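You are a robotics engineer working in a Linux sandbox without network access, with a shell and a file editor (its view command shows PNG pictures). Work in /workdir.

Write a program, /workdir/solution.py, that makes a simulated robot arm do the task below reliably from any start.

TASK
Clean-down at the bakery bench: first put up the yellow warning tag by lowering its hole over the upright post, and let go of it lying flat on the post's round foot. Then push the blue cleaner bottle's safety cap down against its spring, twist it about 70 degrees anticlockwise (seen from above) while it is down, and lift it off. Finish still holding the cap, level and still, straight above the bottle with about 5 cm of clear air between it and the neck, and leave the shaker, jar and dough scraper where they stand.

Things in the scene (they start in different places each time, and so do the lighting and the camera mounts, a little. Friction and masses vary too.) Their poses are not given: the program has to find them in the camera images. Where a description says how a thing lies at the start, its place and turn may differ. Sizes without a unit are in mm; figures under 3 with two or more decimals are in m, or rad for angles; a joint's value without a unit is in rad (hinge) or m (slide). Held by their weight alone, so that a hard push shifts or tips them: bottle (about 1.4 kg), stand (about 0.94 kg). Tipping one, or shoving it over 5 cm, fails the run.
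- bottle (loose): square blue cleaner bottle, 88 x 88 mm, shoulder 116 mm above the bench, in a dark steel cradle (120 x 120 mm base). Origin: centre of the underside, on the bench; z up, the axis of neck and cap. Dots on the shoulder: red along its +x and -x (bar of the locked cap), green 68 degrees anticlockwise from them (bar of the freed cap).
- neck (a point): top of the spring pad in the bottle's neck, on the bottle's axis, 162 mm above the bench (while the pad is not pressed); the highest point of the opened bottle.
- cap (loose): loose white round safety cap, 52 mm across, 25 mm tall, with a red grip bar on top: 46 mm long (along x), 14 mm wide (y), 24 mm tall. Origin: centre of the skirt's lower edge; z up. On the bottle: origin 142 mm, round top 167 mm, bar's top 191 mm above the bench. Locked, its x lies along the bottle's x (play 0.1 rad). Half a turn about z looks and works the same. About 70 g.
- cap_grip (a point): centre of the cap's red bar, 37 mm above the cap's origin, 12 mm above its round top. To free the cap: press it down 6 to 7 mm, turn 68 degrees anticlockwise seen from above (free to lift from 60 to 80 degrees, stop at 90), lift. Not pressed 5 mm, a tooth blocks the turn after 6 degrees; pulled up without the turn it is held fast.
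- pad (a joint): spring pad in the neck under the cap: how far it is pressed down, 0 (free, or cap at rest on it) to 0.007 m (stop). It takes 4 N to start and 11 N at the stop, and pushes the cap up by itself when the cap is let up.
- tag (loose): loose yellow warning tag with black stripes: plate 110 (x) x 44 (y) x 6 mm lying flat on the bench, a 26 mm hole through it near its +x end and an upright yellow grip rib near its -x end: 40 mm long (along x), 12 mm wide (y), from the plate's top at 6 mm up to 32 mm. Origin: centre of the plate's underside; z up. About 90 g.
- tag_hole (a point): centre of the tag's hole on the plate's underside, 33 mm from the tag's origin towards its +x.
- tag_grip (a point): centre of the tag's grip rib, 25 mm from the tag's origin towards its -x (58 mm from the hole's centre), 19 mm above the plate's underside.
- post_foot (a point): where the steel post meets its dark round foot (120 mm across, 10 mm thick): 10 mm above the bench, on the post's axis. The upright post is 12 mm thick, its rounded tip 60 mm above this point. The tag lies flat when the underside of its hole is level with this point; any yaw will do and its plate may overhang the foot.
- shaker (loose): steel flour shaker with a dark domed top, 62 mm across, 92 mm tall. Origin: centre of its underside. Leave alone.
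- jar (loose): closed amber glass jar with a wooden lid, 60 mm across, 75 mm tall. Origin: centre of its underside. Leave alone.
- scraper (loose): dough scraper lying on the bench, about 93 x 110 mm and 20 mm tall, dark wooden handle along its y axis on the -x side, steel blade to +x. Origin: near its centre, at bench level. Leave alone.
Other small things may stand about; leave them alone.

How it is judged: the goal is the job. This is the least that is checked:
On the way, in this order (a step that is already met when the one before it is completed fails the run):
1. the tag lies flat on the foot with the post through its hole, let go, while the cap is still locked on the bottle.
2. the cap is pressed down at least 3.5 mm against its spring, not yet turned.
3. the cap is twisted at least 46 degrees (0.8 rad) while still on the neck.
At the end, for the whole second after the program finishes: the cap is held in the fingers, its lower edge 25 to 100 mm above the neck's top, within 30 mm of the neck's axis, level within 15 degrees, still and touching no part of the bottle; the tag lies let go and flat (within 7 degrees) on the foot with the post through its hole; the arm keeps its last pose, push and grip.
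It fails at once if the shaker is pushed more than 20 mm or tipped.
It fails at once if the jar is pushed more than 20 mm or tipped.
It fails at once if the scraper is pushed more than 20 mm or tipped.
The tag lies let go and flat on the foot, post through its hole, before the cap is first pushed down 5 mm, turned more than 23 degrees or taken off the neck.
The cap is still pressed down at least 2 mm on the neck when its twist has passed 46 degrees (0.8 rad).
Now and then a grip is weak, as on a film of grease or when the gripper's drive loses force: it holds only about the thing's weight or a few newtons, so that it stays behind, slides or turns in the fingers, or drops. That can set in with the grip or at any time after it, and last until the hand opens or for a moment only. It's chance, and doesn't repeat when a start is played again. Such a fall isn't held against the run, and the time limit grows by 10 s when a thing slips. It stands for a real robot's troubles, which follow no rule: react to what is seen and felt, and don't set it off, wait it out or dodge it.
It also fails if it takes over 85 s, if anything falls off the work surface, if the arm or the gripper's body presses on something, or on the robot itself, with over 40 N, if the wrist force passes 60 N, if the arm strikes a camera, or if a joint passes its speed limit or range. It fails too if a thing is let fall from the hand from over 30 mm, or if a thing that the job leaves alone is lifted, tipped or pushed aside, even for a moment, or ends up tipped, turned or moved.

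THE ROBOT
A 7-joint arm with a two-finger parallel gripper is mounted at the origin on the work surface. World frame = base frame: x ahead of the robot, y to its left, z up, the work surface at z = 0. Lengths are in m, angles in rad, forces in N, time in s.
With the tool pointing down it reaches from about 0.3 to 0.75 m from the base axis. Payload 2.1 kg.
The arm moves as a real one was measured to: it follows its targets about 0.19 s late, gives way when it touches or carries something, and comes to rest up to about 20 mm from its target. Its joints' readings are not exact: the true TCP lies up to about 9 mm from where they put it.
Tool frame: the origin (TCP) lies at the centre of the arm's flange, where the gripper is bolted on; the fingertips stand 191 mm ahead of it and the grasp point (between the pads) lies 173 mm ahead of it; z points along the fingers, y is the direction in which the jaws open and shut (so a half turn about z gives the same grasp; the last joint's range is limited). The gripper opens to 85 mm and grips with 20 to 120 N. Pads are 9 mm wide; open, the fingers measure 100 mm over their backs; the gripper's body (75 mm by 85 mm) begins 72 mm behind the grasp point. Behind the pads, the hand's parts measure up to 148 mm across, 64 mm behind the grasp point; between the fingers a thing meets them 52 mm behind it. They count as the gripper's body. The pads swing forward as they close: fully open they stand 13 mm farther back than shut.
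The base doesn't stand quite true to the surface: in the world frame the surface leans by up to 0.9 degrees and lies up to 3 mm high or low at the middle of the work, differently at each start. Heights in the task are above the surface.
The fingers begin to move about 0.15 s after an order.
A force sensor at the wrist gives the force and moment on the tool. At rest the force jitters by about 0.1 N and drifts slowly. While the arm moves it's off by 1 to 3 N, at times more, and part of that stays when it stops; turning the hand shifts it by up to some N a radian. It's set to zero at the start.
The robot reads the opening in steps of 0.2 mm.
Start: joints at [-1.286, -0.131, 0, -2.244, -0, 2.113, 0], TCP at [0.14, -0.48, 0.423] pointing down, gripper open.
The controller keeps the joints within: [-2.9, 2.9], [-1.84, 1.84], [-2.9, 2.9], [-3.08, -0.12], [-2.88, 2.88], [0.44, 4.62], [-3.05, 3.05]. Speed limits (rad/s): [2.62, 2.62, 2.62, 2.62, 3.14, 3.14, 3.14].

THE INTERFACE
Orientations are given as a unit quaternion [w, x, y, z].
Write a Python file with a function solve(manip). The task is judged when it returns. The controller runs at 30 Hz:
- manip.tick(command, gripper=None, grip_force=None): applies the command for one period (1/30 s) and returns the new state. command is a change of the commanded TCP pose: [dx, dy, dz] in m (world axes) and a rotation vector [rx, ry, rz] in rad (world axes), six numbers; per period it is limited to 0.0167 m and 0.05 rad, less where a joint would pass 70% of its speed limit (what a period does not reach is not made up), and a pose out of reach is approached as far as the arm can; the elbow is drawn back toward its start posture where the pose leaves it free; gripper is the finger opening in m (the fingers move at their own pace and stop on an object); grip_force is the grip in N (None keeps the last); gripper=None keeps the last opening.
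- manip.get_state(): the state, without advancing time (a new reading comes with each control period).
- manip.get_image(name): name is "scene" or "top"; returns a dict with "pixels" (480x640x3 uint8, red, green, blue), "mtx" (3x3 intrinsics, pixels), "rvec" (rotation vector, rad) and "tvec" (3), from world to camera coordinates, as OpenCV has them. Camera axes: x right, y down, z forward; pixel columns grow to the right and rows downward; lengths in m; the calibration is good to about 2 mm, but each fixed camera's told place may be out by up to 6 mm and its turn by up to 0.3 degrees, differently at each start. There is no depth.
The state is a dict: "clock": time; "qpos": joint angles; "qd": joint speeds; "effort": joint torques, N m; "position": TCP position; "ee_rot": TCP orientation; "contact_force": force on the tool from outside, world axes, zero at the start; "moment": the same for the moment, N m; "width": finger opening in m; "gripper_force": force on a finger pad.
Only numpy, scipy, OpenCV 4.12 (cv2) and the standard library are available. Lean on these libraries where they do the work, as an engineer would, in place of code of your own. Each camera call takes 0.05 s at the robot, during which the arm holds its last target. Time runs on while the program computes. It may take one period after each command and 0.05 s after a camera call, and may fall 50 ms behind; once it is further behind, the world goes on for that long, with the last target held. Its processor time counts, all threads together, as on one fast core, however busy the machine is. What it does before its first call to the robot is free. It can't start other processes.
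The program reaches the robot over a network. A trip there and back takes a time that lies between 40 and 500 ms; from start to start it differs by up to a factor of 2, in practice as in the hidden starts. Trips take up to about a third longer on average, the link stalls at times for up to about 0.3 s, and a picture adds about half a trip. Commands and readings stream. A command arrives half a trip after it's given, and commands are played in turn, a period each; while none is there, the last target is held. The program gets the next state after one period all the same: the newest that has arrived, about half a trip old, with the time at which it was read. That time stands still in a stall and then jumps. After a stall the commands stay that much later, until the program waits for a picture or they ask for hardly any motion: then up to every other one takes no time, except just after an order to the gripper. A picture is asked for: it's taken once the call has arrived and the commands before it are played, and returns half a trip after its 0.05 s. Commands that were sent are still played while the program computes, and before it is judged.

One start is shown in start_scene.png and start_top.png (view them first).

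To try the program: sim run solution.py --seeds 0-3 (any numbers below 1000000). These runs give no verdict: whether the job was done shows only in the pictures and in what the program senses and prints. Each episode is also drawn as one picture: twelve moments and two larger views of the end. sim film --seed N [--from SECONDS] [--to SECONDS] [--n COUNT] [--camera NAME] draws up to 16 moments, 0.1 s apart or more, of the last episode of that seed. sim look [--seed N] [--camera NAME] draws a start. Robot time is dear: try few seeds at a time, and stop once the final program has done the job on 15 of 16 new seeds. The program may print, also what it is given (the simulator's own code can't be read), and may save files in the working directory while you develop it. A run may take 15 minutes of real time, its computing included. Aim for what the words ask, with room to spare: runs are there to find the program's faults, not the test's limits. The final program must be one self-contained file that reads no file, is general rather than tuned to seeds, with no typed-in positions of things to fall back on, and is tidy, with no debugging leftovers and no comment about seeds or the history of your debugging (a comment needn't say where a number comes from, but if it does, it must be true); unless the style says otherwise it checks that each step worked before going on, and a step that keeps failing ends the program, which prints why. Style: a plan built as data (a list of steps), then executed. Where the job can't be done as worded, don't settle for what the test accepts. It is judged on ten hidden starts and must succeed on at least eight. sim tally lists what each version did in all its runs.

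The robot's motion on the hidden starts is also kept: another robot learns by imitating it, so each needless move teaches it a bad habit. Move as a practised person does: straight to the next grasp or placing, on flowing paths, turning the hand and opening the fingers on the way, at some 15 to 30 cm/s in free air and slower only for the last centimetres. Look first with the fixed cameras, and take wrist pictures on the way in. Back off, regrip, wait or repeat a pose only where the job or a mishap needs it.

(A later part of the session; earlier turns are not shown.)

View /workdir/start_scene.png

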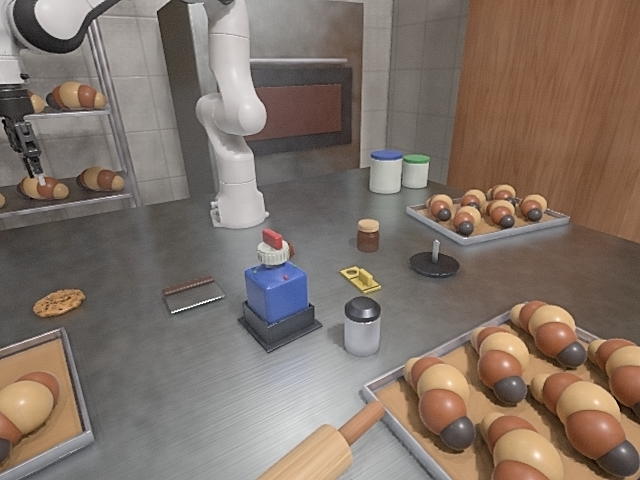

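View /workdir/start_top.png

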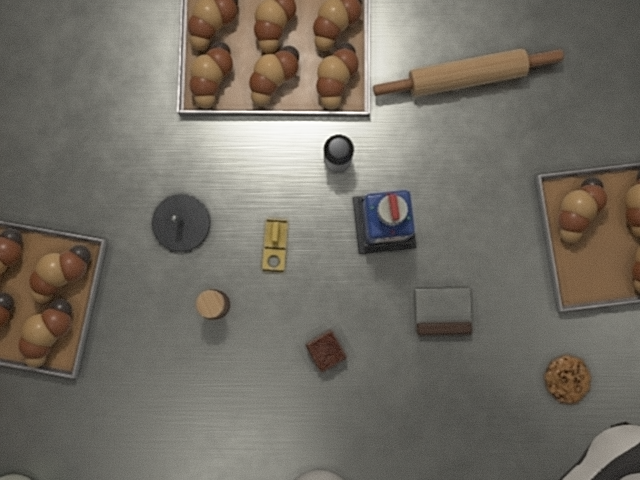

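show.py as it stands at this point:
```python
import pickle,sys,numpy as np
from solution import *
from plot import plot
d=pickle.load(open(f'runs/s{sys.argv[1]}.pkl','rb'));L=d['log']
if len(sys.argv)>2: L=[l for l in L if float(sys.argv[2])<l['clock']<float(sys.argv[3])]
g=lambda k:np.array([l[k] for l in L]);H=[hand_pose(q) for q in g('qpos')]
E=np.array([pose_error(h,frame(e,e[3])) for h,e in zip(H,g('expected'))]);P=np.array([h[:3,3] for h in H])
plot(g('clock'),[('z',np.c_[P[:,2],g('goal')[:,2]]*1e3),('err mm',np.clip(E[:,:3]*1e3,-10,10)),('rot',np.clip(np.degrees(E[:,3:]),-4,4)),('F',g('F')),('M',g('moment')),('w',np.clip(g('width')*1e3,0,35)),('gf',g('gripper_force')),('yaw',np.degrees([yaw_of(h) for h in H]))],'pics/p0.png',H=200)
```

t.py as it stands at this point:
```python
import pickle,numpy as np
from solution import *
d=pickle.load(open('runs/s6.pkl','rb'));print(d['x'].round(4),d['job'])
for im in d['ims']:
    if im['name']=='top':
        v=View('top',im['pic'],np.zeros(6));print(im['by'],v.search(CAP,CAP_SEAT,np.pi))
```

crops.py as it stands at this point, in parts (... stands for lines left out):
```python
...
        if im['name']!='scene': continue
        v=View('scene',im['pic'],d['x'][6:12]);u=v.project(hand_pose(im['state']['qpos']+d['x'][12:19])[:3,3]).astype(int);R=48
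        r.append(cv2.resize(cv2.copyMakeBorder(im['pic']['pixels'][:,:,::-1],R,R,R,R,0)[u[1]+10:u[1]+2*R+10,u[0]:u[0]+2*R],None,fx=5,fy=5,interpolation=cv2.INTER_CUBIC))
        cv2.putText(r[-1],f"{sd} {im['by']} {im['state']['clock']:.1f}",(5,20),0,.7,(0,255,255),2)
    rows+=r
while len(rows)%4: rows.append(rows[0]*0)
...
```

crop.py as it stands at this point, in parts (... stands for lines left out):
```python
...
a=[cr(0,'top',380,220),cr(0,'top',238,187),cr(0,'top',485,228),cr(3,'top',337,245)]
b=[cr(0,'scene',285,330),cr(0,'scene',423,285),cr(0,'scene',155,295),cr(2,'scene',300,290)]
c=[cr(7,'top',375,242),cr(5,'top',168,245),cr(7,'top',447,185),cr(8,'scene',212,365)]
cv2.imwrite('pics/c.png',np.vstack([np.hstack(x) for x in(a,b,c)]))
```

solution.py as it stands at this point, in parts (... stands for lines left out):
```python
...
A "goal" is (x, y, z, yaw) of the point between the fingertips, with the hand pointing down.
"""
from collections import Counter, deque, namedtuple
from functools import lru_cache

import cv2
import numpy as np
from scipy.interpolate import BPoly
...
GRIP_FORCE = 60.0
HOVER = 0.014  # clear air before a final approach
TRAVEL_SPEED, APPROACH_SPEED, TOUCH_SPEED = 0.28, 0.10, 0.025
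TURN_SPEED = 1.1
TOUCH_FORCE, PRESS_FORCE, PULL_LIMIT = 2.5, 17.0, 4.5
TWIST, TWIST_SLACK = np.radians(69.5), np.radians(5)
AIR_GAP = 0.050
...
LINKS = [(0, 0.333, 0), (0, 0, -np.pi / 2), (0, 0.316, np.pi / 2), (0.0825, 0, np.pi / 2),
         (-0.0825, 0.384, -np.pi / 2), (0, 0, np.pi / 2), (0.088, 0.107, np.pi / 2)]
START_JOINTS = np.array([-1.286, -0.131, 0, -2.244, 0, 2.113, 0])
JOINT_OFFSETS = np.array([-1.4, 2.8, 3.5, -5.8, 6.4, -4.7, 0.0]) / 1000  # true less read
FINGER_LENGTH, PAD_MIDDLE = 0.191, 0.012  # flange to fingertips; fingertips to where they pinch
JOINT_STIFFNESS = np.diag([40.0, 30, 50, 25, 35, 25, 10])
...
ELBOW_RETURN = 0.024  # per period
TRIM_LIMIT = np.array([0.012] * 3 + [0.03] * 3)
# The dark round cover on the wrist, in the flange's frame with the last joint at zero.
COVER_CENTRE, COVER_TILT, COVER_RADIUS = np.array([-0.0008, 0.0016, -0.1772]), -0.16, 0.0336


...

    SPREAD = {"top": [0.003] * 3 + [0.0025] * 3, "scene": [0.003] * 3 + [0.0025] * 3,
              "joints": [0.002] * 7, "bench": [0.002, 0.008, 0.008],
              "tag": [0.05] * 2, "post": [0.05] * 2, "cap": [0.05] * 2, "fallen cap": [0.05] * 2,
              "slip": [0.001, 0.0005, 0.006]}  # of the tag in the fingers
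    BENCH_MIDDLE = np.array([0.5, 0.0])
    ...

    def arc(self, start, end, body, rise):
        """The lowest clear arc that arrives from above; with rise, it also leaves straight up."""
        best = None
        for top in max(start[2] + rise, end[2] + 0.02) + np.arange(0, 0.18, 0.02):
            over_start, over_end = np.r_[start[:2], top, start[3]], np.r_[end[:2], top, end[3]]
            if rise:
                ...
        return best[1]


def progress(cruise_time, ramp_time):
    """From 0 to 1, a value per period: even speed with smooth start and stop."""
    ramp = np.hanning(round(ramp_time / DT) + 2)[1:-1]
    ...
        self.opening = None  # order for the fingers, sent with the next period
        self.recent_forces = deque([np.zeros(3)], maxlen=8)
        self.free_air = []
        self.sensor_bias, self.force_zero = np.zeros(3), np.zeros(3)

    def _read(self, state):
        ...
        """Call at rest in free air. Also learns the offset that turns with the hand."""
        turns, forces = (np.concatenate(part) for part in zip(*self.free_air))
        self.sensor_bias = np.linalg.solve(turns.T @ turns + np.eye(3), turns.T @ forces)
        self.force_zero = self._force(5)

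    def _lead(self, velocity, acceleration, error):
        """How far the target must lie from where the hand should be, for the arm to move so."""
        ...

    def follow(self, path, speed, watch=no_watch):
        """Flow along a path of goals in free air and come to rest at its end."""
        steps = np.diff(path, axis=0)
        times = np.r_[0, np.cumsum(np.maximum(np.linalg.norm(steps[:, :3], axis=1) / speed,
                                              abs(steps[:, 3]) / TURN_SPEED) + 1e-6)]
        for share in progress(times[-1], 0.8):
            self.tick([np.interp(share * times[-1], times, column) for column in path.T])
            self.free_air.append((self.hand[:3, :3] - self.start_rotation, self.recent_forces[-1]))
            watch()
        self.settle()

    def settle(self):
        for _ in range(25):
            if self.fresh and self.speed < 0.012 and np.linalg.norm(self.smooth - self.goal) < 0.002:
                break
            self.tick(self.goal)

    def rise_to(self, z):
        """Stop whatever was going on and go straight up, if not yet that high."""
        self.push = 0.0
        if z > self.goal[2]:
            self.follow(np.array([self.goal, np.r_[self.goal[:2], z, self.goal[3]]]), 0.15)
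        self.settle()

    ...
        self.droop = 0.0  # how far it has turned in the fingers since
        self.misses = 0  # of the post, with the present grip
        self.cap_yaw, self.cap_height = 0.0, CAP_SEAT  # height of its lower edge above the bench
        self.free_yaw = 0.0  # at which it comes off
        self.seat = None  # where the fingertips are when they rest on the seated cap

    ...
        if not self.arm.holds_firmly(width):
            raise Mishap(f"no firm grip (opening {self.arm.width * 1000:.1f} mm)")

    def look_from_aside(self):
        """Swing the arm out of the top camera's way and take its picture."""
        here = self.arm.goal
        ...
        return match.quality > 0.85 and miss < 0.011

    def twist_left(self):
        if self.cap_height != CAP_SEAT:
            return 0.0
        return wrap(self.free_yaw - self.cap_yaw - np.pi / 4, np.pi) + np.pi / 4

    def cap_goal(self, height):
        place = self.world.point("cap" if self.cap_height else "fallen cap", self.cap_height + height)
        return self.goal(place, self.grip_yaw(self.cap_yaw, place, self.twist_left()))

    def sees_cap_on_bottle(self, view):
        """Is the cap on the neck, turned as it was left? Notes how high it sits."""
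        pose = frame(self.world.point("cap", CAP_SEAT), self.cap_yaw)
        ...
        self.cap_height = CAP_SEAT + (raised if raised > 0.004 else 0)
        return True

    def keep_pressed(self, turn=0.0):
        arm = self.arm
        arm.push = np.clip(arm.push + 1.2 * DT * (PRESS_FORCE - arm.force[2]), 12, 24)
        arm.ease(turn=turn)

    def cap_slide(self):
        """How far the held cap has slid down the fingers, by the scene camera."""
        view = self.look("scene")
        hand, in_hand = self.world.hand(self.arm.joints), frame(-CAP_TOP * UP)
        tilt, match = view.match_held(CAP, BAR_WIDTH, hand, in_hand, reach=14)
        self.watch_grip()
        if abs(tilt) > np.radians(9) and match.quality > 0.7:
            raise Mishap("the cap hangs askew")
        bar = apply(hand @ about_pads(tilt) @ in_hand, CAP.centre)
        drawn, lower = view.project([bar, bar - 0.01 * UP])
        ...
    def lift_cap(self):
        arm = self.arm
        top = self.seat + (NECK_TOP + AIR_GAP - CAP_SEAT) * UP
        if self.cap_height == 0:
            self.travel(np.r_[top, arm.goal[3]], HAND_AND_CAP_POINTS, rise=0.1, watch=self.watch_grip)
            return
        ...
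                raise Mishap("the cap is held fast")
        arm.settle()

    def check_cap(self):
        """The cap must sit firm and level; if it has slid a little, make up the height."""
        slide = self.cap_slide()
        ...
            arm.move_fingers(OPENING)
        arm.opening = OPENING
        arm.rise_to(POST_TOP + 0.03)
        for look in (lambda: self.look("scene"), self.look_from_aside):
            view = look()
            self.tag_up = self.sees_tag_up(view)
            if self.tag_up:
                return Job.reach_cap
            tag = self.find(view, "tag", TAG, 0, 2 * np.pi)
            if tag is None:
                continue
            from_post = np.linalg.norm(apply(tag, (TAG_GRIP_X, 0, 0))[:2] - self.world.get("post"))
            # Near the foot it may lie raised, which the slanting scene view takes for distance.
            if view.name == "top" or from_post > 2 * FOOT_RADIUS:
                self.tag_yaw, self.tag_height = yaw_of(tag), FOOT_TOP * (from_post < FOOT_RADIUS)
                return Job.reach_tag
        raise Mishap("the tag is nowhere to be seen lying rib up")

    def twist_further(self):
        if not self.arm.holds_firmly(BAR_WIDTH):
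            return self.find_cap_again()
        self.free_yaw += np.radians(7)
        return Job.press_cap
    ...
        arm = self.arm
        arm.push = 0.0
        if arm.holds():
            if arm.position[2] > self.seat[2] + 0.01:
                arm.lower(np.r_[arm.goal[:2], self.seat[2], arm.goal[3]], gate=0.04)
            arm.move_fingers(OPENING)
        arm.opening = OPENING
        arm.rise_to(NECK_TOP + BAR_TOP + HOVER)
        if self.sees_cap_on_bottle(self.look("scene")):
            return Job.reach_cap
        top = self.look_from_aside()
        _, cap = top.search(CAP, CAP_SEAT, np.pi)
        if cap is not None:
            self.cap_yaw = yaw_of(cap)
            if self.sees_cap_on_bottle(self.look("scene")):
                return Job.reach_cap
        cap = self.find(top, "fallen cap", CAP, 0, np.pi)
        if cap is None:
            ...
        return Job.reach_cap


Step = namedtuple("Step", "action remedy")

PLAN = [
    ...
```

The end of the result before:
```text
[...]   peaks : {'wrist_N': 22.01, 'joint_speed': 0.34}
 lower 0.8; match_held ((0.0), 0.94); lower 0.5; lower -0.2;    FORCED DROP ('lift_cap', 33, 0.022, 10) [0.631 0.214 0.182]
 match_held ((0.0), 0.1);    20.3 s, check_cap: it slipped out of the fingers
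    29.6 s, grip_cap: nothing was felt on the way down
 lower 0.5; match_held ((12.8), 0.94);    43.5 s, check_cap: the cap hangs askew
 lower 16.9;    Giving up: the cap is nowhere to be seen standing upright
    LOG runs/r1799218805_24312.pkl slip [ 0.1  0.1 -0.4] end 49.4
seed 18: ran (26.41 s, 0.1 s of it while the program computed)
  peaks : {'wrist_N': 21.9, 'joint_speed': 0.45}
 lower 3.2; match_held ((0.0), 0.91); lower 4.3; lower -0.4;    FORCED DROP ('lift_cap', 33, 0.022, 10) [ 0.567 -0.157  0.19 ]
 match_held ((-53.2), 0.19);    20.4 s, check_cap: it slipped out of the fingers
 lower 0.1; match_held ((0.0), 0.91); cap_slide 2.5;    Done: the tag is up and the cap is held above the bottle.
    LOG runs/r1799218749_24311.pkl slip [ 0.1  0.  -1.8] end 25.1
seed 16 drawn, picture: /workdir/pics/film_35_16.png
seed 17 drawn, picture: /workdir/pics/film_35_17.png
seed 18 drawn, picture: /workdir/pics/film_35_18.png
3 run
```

View /workdir/pics/film_35_17.png

```bash
cd /workdir; python3 - <<'E'
import pickle,cv2,numpy as np
from solution import *
d=pickle.load(open('runs/s17.pkl','rb'));r=[]
for im in d['ims'][6:]:
    v=View(im['name'],im['pic'],np.zeros(6));u=v.project(np.r_[d['x'][26:28],.15]).astype(int);R=80
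    r.append(cv2.resize(cv2.copyMakeBorder(im['pic']['pixels'][:,:,::-1],R,R,R,R,0)[u[1]:u[1]+2*R,u[0]:u[0]+2*R],None,fx=3,fy=3,interpolation=cv2.INTER_CUBIC))
    cv2.putText(r[-1],f"{im['by']} {im['state']['clock']:.1f}",(5,20),0,.7,(0,255,255),2)
while len(r)%4: r.append(r[0]*0)
cv2.imwrite('pics/c.png',np.vstack([np.hstack(r[i:i+4]) for i in range(0,len(r),4)]))
E
python3 show.py 13 5 26
```

View /workdir/pics/c.png

View /workdir/pics/p0.png

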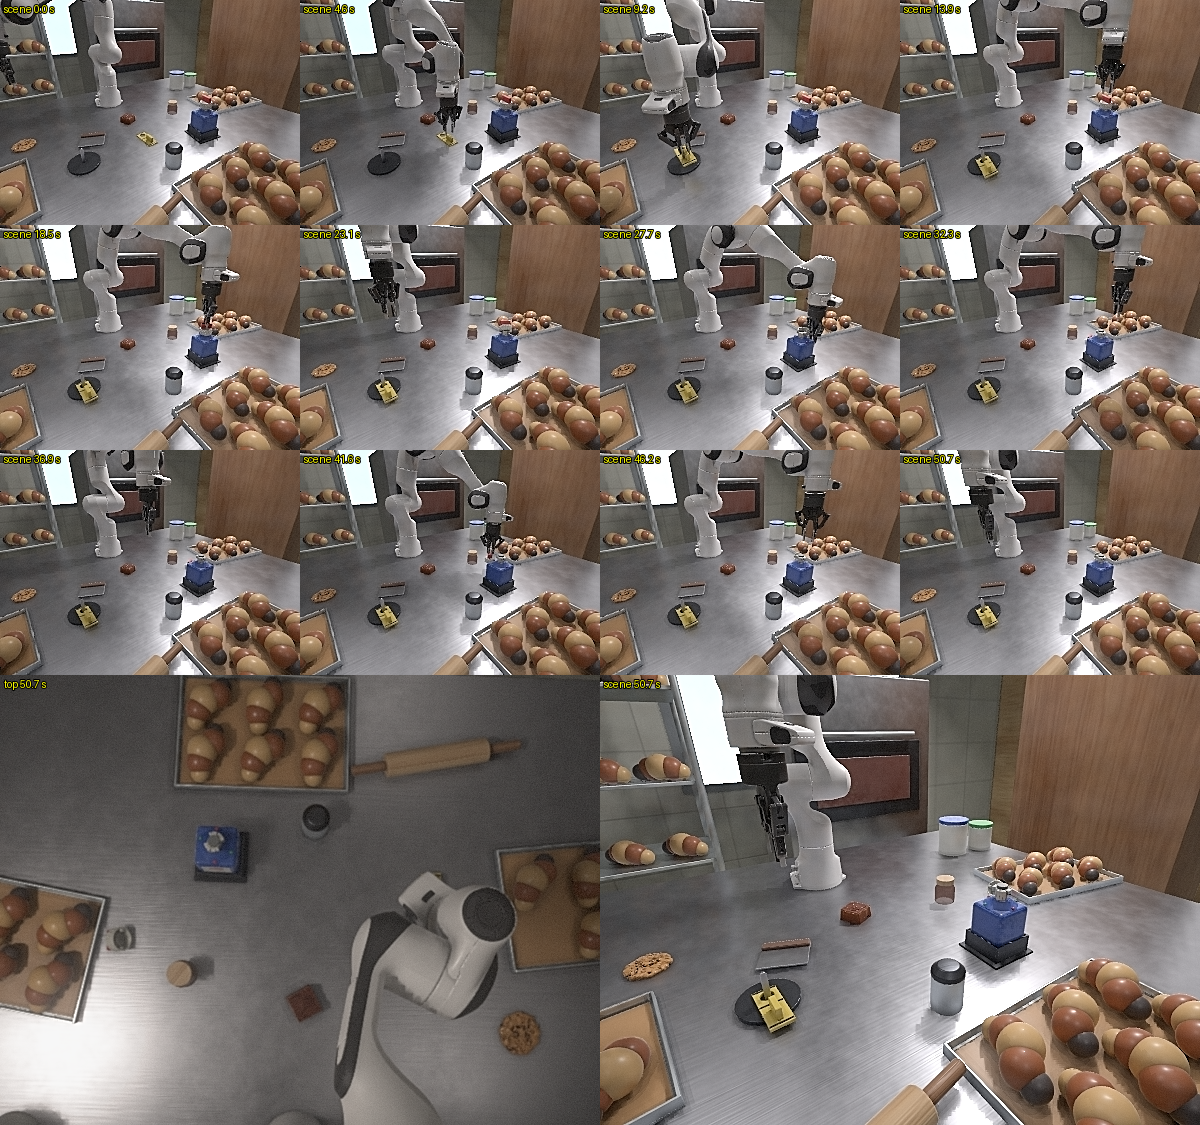

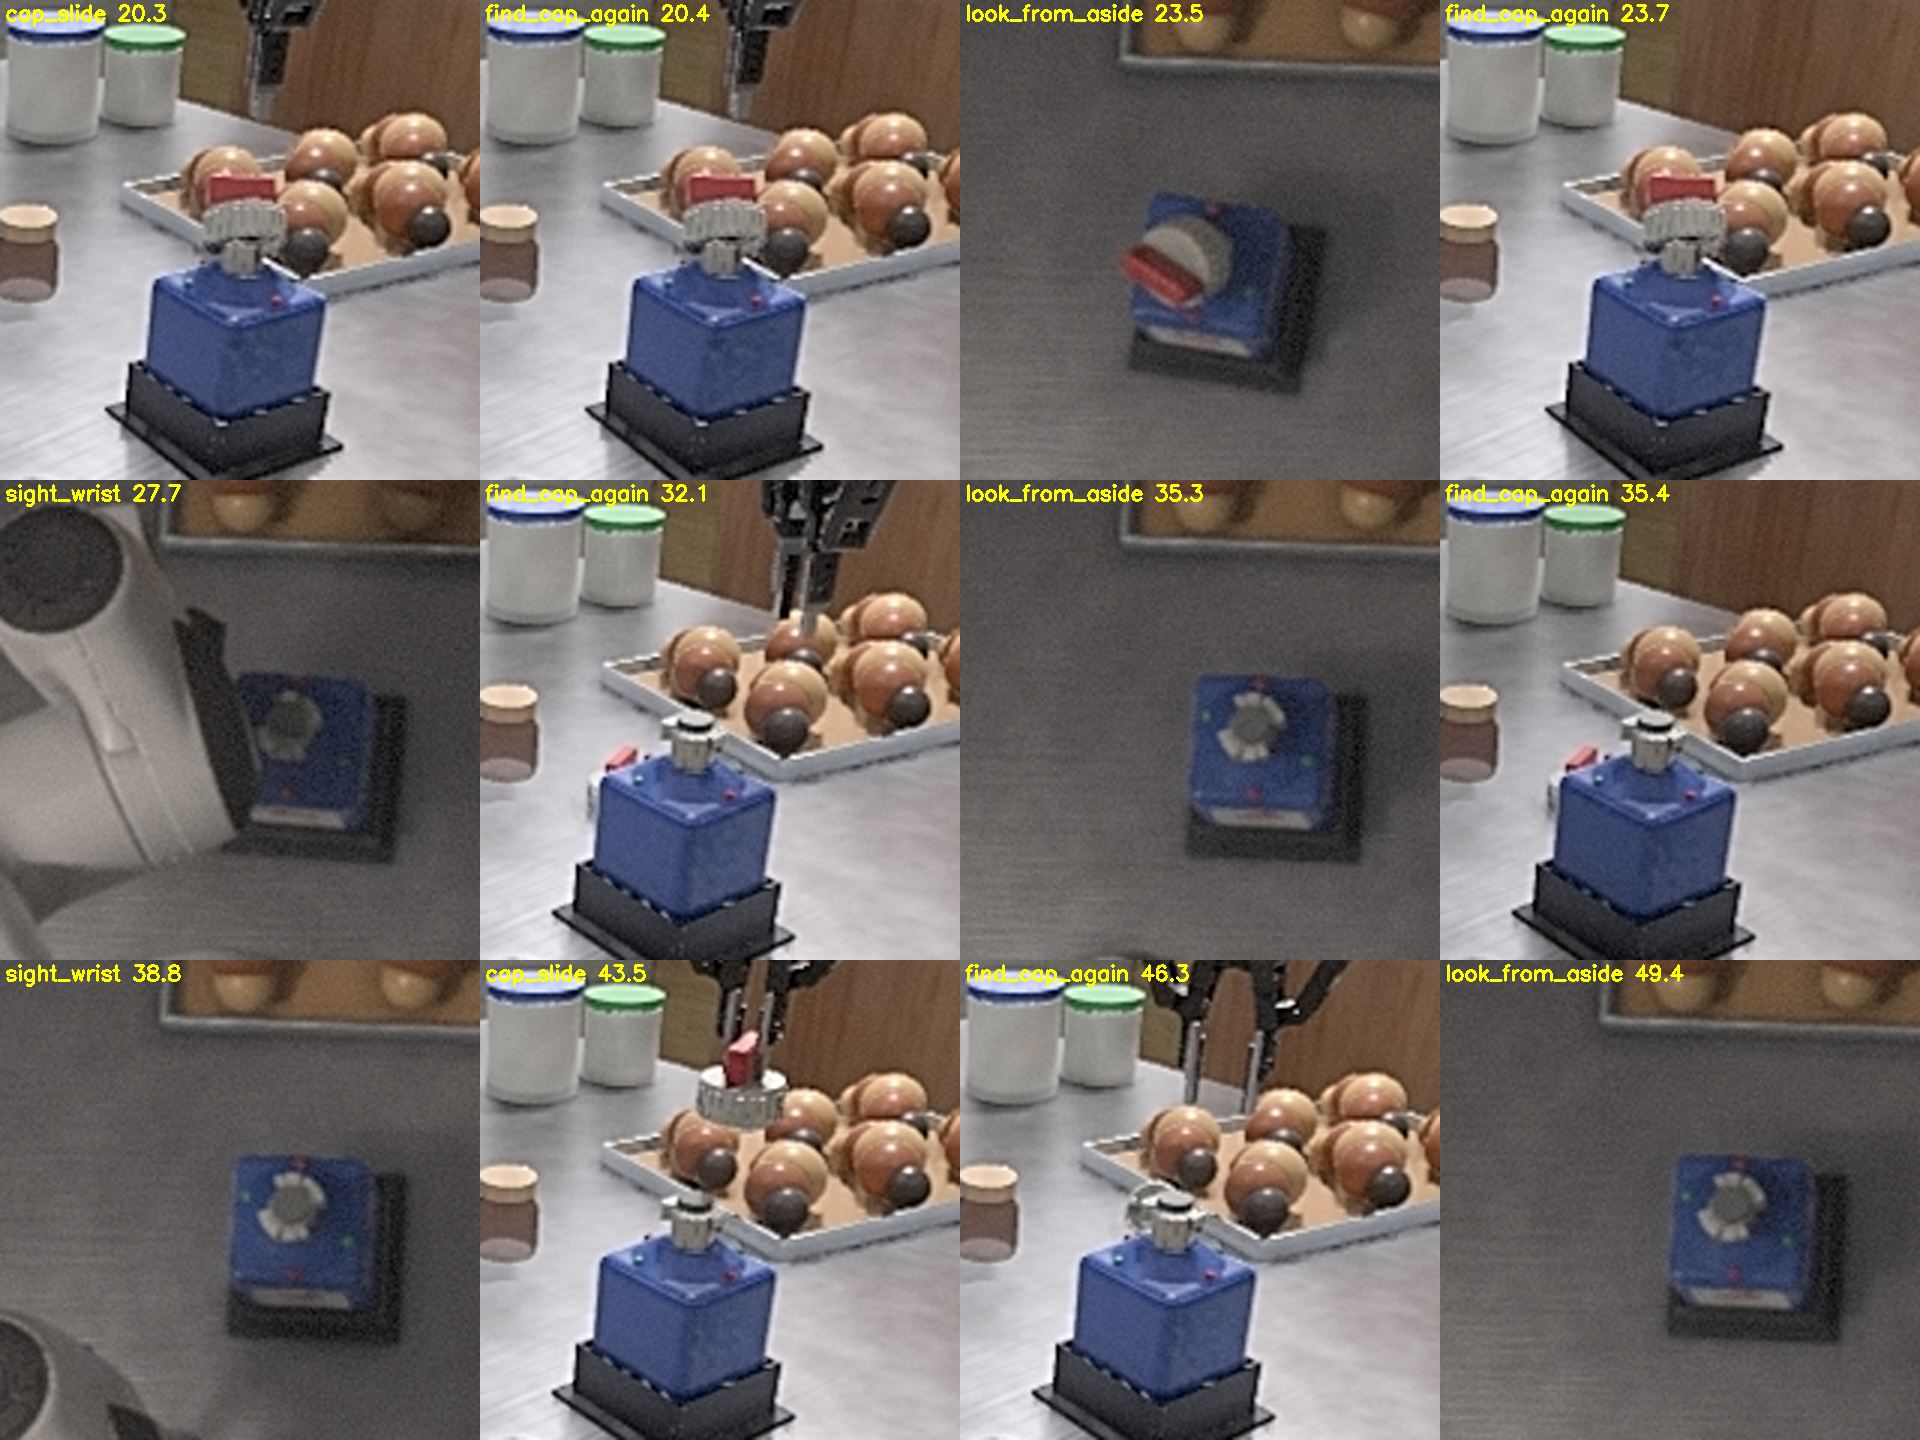

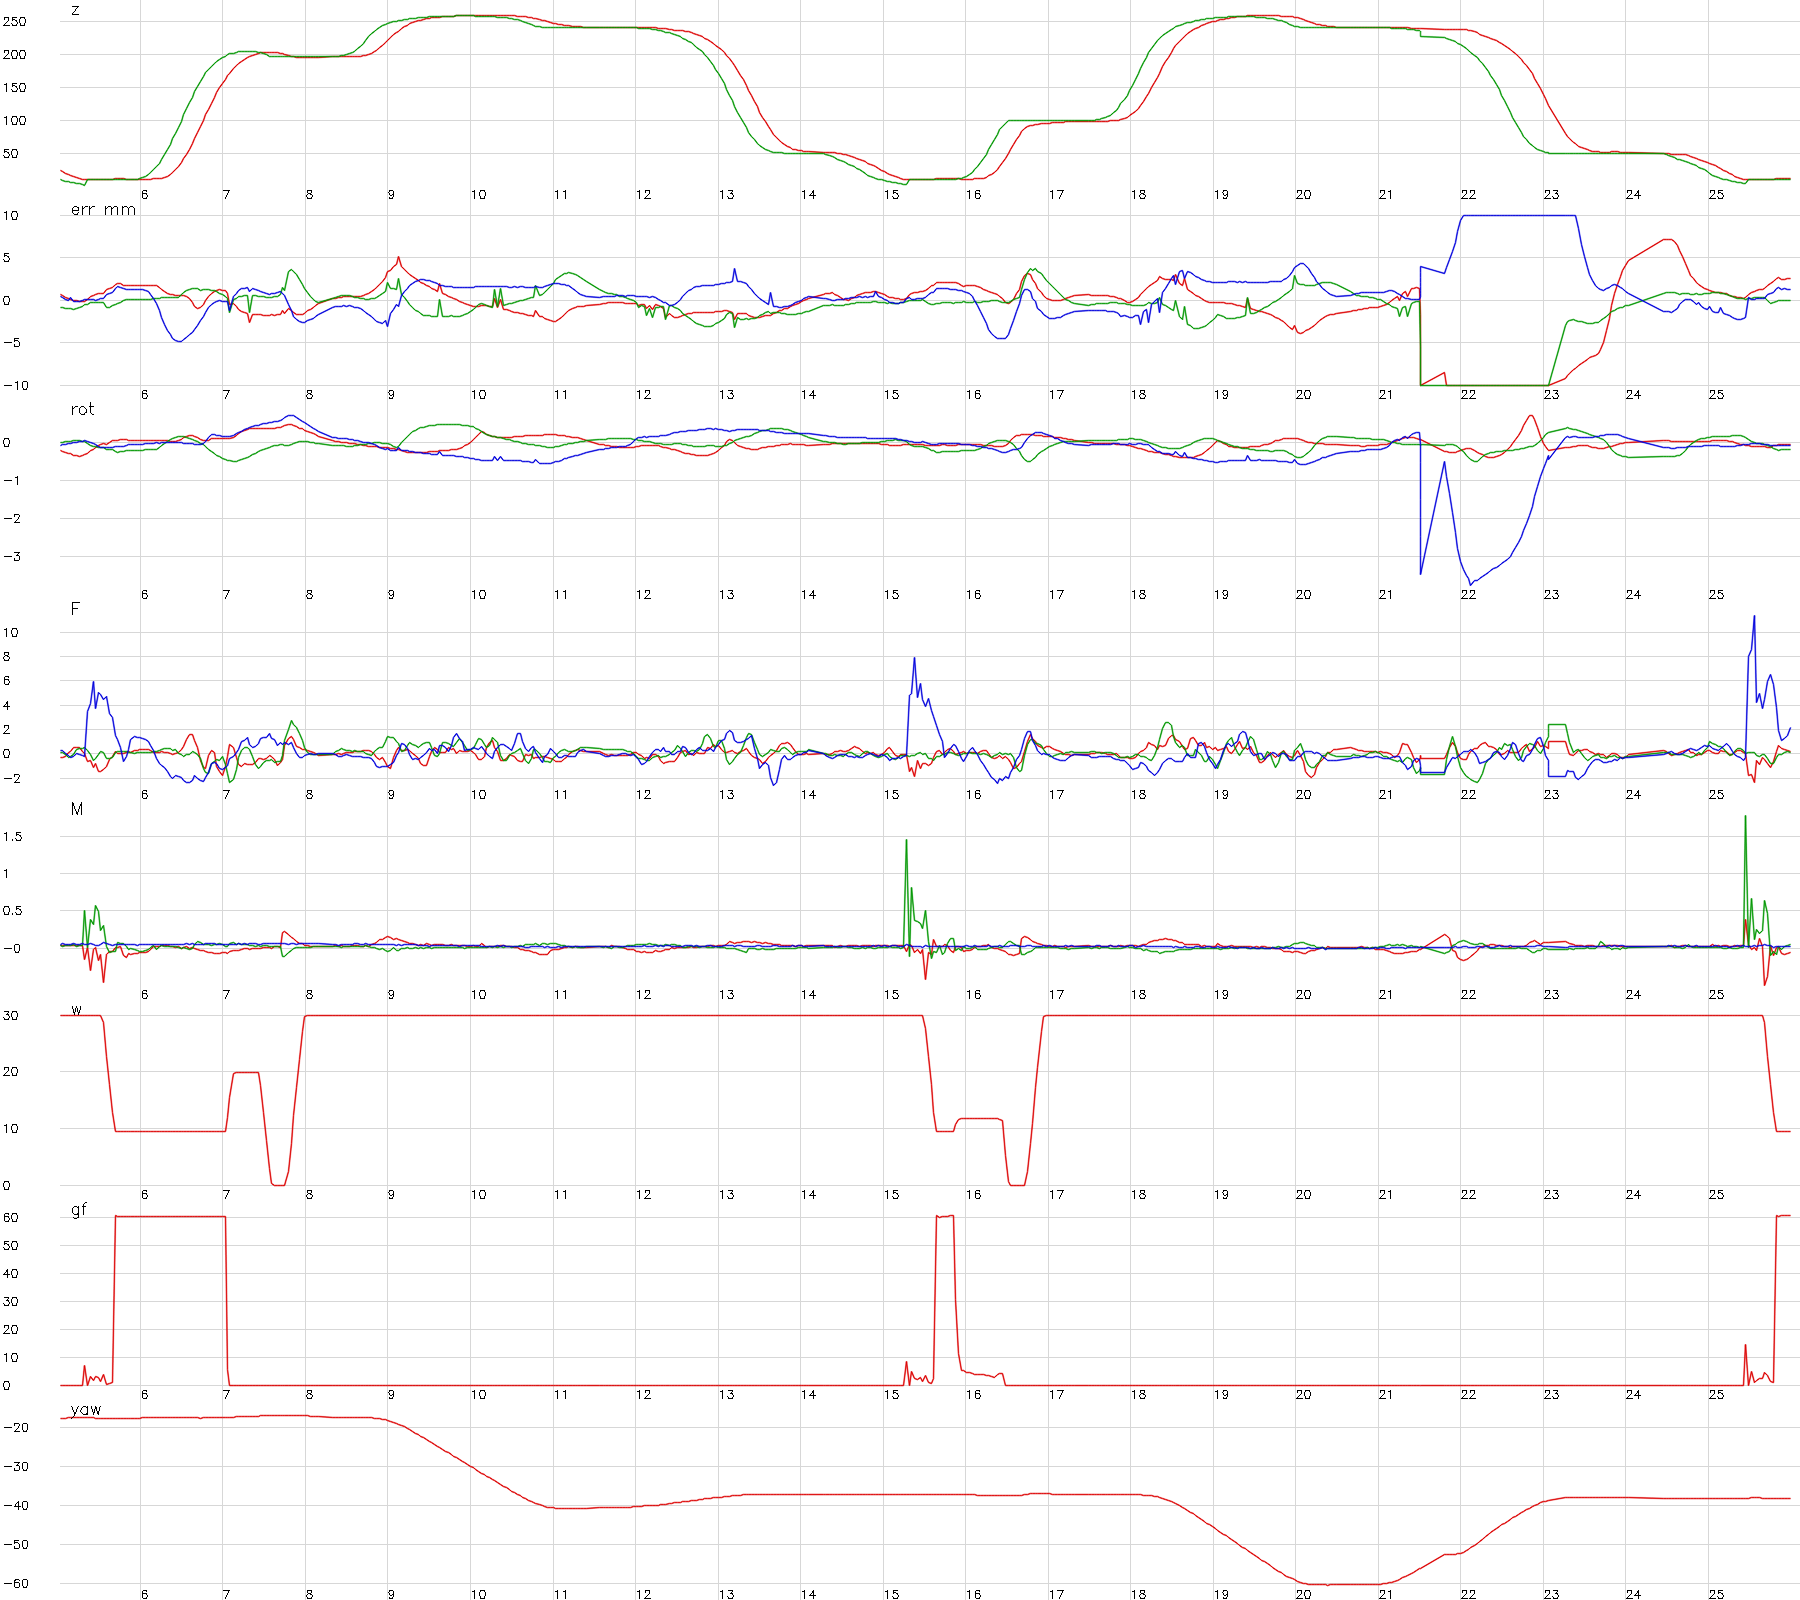

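```bash
cd /workdir; python3 - <<'E'
s=open('solution.py').read()
def rep(a,b):
    global s
    assert s.count(a)==1,(a,s.count(a)); s=s.replace(a,b)
def cut(a,b,new):
    global s
    i=s.index(a);j=s.index(b,i); s=s[:i]+new+s[j:]
rep('[-0.0008, 0.0016, -0.1772]','[-0.0004, 0.0011, -0.1769]'); rep('[-1.4, 2.8, 3.5, -5.8, 6.4, -4.7, 0.0]','[-1.7, 3.1, 4.3, -5.9, 8.6, -4.3, 0.0]')
rep('TOUCH_FORCE, PRESS_FORCE, PULL_LIMIT = 2.5, 17.0, 4.5','TOUCH_FORCE, PRESS_FORCE, PULL_LIMIT, BUMP_FORCE = 2.5, 17.0, 4.5, 9.0')
rep('TURN_SPEED = 1.1\n','TURN_SPEED, CORNER_ACCELERATION = 1.1, 1.0\n')
cut('        best = None\n        for top in','def progress(','''        tops = max(start[2] + rise, end[2] + 0.02) + np.arange(0, 0.16, 0.02)
        best = None
        for top, squareness in product(tops, (2, 4)):
            over_start, over_end = np.r_[start[:2], top, start[3]], np.r_[end[:2], top, end[3]]
            if rise:
                handles = [over_start] * squareness + [over_end] * squareness
            else:
                handles = [over_end] * (squareness - 1) + [(over_end + end) / 2]
            path = BPoly(np.array([start, *handles, end])[:, None], [0, 1])(np.linspace(0, 1, 60))
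            # Straight up or down beside a neighbour is harmless; sideways near it is not.
            sideways = np.linalg.norm(np.gradient(path[:, :2], axis=0), axis=1)
            intrusion = (sideways @ self.too_close(path, body)).max()
            if intrusion < 0.006:
                return path
            if best is None or intrusion + 0.02 * top < best[0]:
                best = (intrusion + 0.02 * top, path)
        return best[1]


''')
rep('from functools import lru_cache\n','from functools import lru_cache\nfrom itertools import product\n')
cut('        steps = np.diff(path','        self.settle()','''        steps = np.diff(path, axis=0)
        bends = np.diff(steps, axis=0, prepend=steps[:1])
        durations = np.max([np.linalg.norm(steps[:, :3], axis=1) / speed, abs(steps[:, 3]) / TURN_SPEED,
                            np.sqrt(np.linalg.norm(bends[:, :3], axis=1) / CORNER_ACCELERATION)], axis=0)
        times = np.r_[0, np.cumsum(durations + 1e-6)]
        for share in progress(times[-1], 0.8):
            self.tick([np.interp(share * times[-1], times, column) for column in path.T])
            watch()
            clear_of_start = np.linalg.norm(self.position - path[0, :3]) > 0.01
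            if clear_of_start and self.force_known and np.linalg.norm(self.force) > BUMP_FORCE:
                self.goal = np.r_[self.position, self.goal[3]]
                raise Mishap("the hand bumped into something")
            if clear_of_start:
                self.free_air.append((self.hand[:3, :3] - self.start_rotation, self.recent_forces[-1]))
''')
rep('''        self.force_zero = self._force(5)
''','''        self.force_zero, self.force_known = self._force(5), True
''')
rep('self.sensor_bias, self.force_zero = np.zeros(3), np.zeros(3)','self.sensor_bias, self.force_zero, self.force_known = np.zeros(3), np.zeros(3), False')
s=s.replace('"fallen cap"','"loose cap"')
rep('''        self.free_yaw = 0.0''','''        self.cap_seated = True  # or loose: perched on the neck, or fallen
        self.free_yaw = 0.0''')
rep('if self.cap_height != CAP_SEAT:','if not self.cap_seated:')
rep('"cap" if self.cap_height else','"cap" if self.cap_seated else')
cut('    def sees_cap_on_bottle','    def keep_pressed','''    def sees_cap_seated(self, view):
        """Does the cap sit on the neck, turned as it was left?"""
        pose = frame(self.world.point("cap", CAP_SEAT), self.cap_yaw)
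        match = view.match(CAP, pose, reach=8)
        return match.quality > 0.85 and np.linalg.norm(match.pixel - view.project(apply(pose, CAP.centre))) < 1.5

    def locate_cap(self, top, scene):
        """Find the bar from above, and its height by following that sight line in the scene view."""
        match, cap = top.search(CAP, CAP_SEAT / 2, np.pi)
        if cap is None:
            raise Mishap("the cap is nowhere to be seen standing upright")
        self.cap_yaw = yaw_of(cap)
        line = np.array([top.at_height(match.pixel, z + CAP.centre[2]) for z in np.arange(0, 0.175, 0.001)])
        seen = max((scene.match(CAP, frame(bar - CAP.centre, self.cap_yaw), reach=3) for bar in line[::5]),
                   key=lambda found: found.quality)
        bar = line[np.linalg.norm(scene.project(line) - seen.pixel, axis=1).argmin() if seen.quality > 0.7 else 0]
        height = bar[2] - CAP.centre[2] - self.world.bench_height(bar[:2])
        if height < SHOULDER / 2 and np.linalg.norm(bar[:2] - self.world.get("cap")) < 0.085:
            raise Mishap("the cap lies too close to the bottle")
        self.cap_seated = np.linalg.norm(bar - self.world.point("cap", CAP_SEAT + CAP.centre[2])) < 0.005
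        self.cap_height = CAP_SEAT if self.cap_seated else height
        self.world.restart("loose cap", bar[:2] + (height + CAP.centre[2]) * self.world.get("bench")[1:])

''')
cut('''        if self.sees_cap_on_bottle(self.look("scene")):
            return Job.reach_cap
        top''','Step = namedtuple','''        if self.sees_cap_seated(self.look("scene")):
            self.cap_seated, self.cap_height = True, CAP_SEAT
        else:
            self.locate_cap(self.look_from_aside(), self.look("scene"))
        return Job.reach_cap


''')
cut('''        if self.cap_height == 0:''','    def check_cap','''        if self.cap_height > SHOULDER:
            self.draw_off_neck(top[2])
        if np.linalg.norm(arm.goal[:3] - top) > 0.01:
            yaw = self.grip_yaw(self.free_yaw, top)
            self.travel(np.r_[top, yaw], HAND_AND_CAP_POINTS, rise=0.02, watch=self.watch_grip)
            self.cap_yaw = self.free_yaw
        arm.settle()

''')
rep('''    def cap_slide(''','''    def draw_off_neck(self, z):
        """Let the spring up and lift straight to this height, feeling for a catch or a fading grip."""
        arm, speed, weak_for = self.arm, 0.0, 0.0
        while z - arm.goal[2] > 0.0005:
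            lifted = arm.position[2] - self.seat[2]
            wanted = TOUCH_SPEED if lifted < 0.002 else 0.15
            speed += 0.25 * (min(wanted, 6 * (z - arm.goal[2])) - speed)
            arm.push = max(arm.push - 45 * DT, 0)
            arm.ease(rise=speed * DT)
            self.watch_grip()
            weak_for = 0.0 if arm.holds_firmly(BAR_WIDTH) else weak_for + DT * arm.fresh
            if weak_for > 0.15:
                raise Mishap("the grip has gone weak")
            if arm.force[2] < -PULL_LIMIT and lifted < NECK_TOP - CAP_SEAT:
                arm.rest()
                raise Mishap("the cap is held fast")

    def cap_slide(''')
rep('''        if abs(tilt) > np.radians(9) and match.quality > 0.7:
''','''        if abs(tilt) > np.radians(10) and match.quality > 0.8:
''')
rep('''        if not self.arm.holds_firmly(BAR_WIDTH):
            return self.find_cap_again()''','''        if not (self.cap_seated and self.arm.holds_firmly(BAR_WIDTH)):
            return self.find_cap_again()''')
rep('''            if arm.position[2] > self.seat[2] + 0.01:
''','''            if arm.goal[2] > self.seat[2] + 0.005:
                arm.rest()
''')
rep('''            tag = self.find(view, "tag", TAG, 0, 2 * np.pi)
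            if tag is None:
                continue
''','''            tag = self.find(view, "tag", TAG, 0, 2 * np.pi)
            if tag is None:
                continue
            stayed = np.linalg.norm(tag[:2, 3] - lay_at) < 0.005
''')
rep('''        for look in (lambda''','''        lay_at = self.world.get("tag").copy()
        for look in (lambda''')
rep('if view.name == "top" or from_post','if view.name == "top" or stayed or from_post')
open('solution.py','w').write(s)
E
OMP_NUM_THREADS=1 python3 offline.py; cat > t.py <<'E'
import pickle,numpy as np
from solution import *
d=pickle.load(open('runs/s17.pkl','rb'));j=Job.__new__(Job);j.world=World();j.world.x=d['x'].copy()
I=d['ims']
for k,im in enumerate(I[:-1]):
    if im['by']=='look_from_aside':
        j.locate_cap(*[View(i['name'],i['pic'],j.world.get(i['name'])) for i in I[k:k+2]]);print(j.cap_seated,j.cap_height,j.world.get('loose cap')-j.world.get('cap'),j.cap_yaw)
E
python3 t.py
```

View /workdir/pics/p0.png

```text
0 [-1.6  0.6  2.5] [-0.3  0.1] [-0.3 -0.5  2.1] [-0.2 -0.3] [1.  2.7 2.3] [-0.1 -0.6] turn 0 t 14.6 bottle clear 49 cap 73
1 [-3.  -1.8  1.5] [-0.8 -0.2] [-0.1  2.2  2. ] [-0.3 -0.4] [ 0.8 -3.1  1.6] [0.  0.6] turn 0 t 15.0 bottle clear 43 cap 65
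2 [-3.1 -0.9  1.7] [-0.6  0. ] [-0.6  1.2  2.1] [-0.4 -0.7] [ 0.5 -2.3  1.7] [0.2 0.9] turn -60 t 13.6 bottle clear 142 cap 156
3 [0.3 0.  1.6] [-0.7  0.1] [-0.3 -0.6  2.2] [-0.2 -0.2] [0.7 2.9 0.9] [ 0.3 -0.7] turn 45 t 14.2 bottle clear 27 cap 53
4 [-1.3  0.5  2.7] [-0.4  0. ] [0.7 0.6 2.5] [-0.4 -0.2] [-0.1 -1.3  2.4] [ 0.2 -0.3] turn 0 t 15.3 bottle clear 127 cap 152
5 [0.6 0.1 1.6] [-0.6 -0.3] [-0.2 -0.5  1.9] [-0.1 -0.3] [0.3 1.9 0.8] [0.3 0. ] turn 0 t 14.8 bottle clear 103 cap 89
6 [-1.2  0.4  2.8] [-0.4  0.1] [0.6 2.1 1.9] [-0.1 -0.3] [2.3 0.2 1.7] [0.3 0. ] turn 0 t 13.7 bottle clear 86 cap 115
7 [-0.2 -0.   1.7] [-0.5  0.1] [ 1.1 -0.7  2.2] [-0.2 -0.4] [-0.3  2.1  2.5] [0.3 0.2] turn 60 t 15.8 bottle clear 20 cap 56
8 [-0.8  0.2  2. ] [-0.3  0.1] [-0.   1.7  2.1] [-0.7 -0.1] [ 0.3 -1.8  2.7] [ 0.1 -0.2] turn 0 t 14.8 bottle clear 195 cap 172
9 [-0.8 -0.6  2.5] [-0.2 -0.2] [-0.5  0.4  1.6] [-0.1 -1.8] [0.8 2.8 2.1] [0.4 0.1] turn -75 t 14.9 bottle clear 79 cap 64
10 [ 0.4 -0.1  1.5] [-0.7 -0.2] [-0.2  2.4  2.2] [-0.   0.5] [ 0.1 -2.8  2.7] [ 0.2 -0.5] turn 0 t 14.5 bottle clear 60 cap 96
11 [-0.2 -0.   1.7] [-0.5  0.3] [1.  1.6 0.7] [-0.7 -1. ] [ 0.2 -1.7  1.9] [ 0.2 -0.2] turn 0 t 14.1 bottle clear 171 cap 160
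False 0.14061908388712543 [-0.0207765   0.01809589] 1.1200601510572359
False -0.0036286392545651354 [-0.15373438  0.07204711] 1.9759758310850941
```

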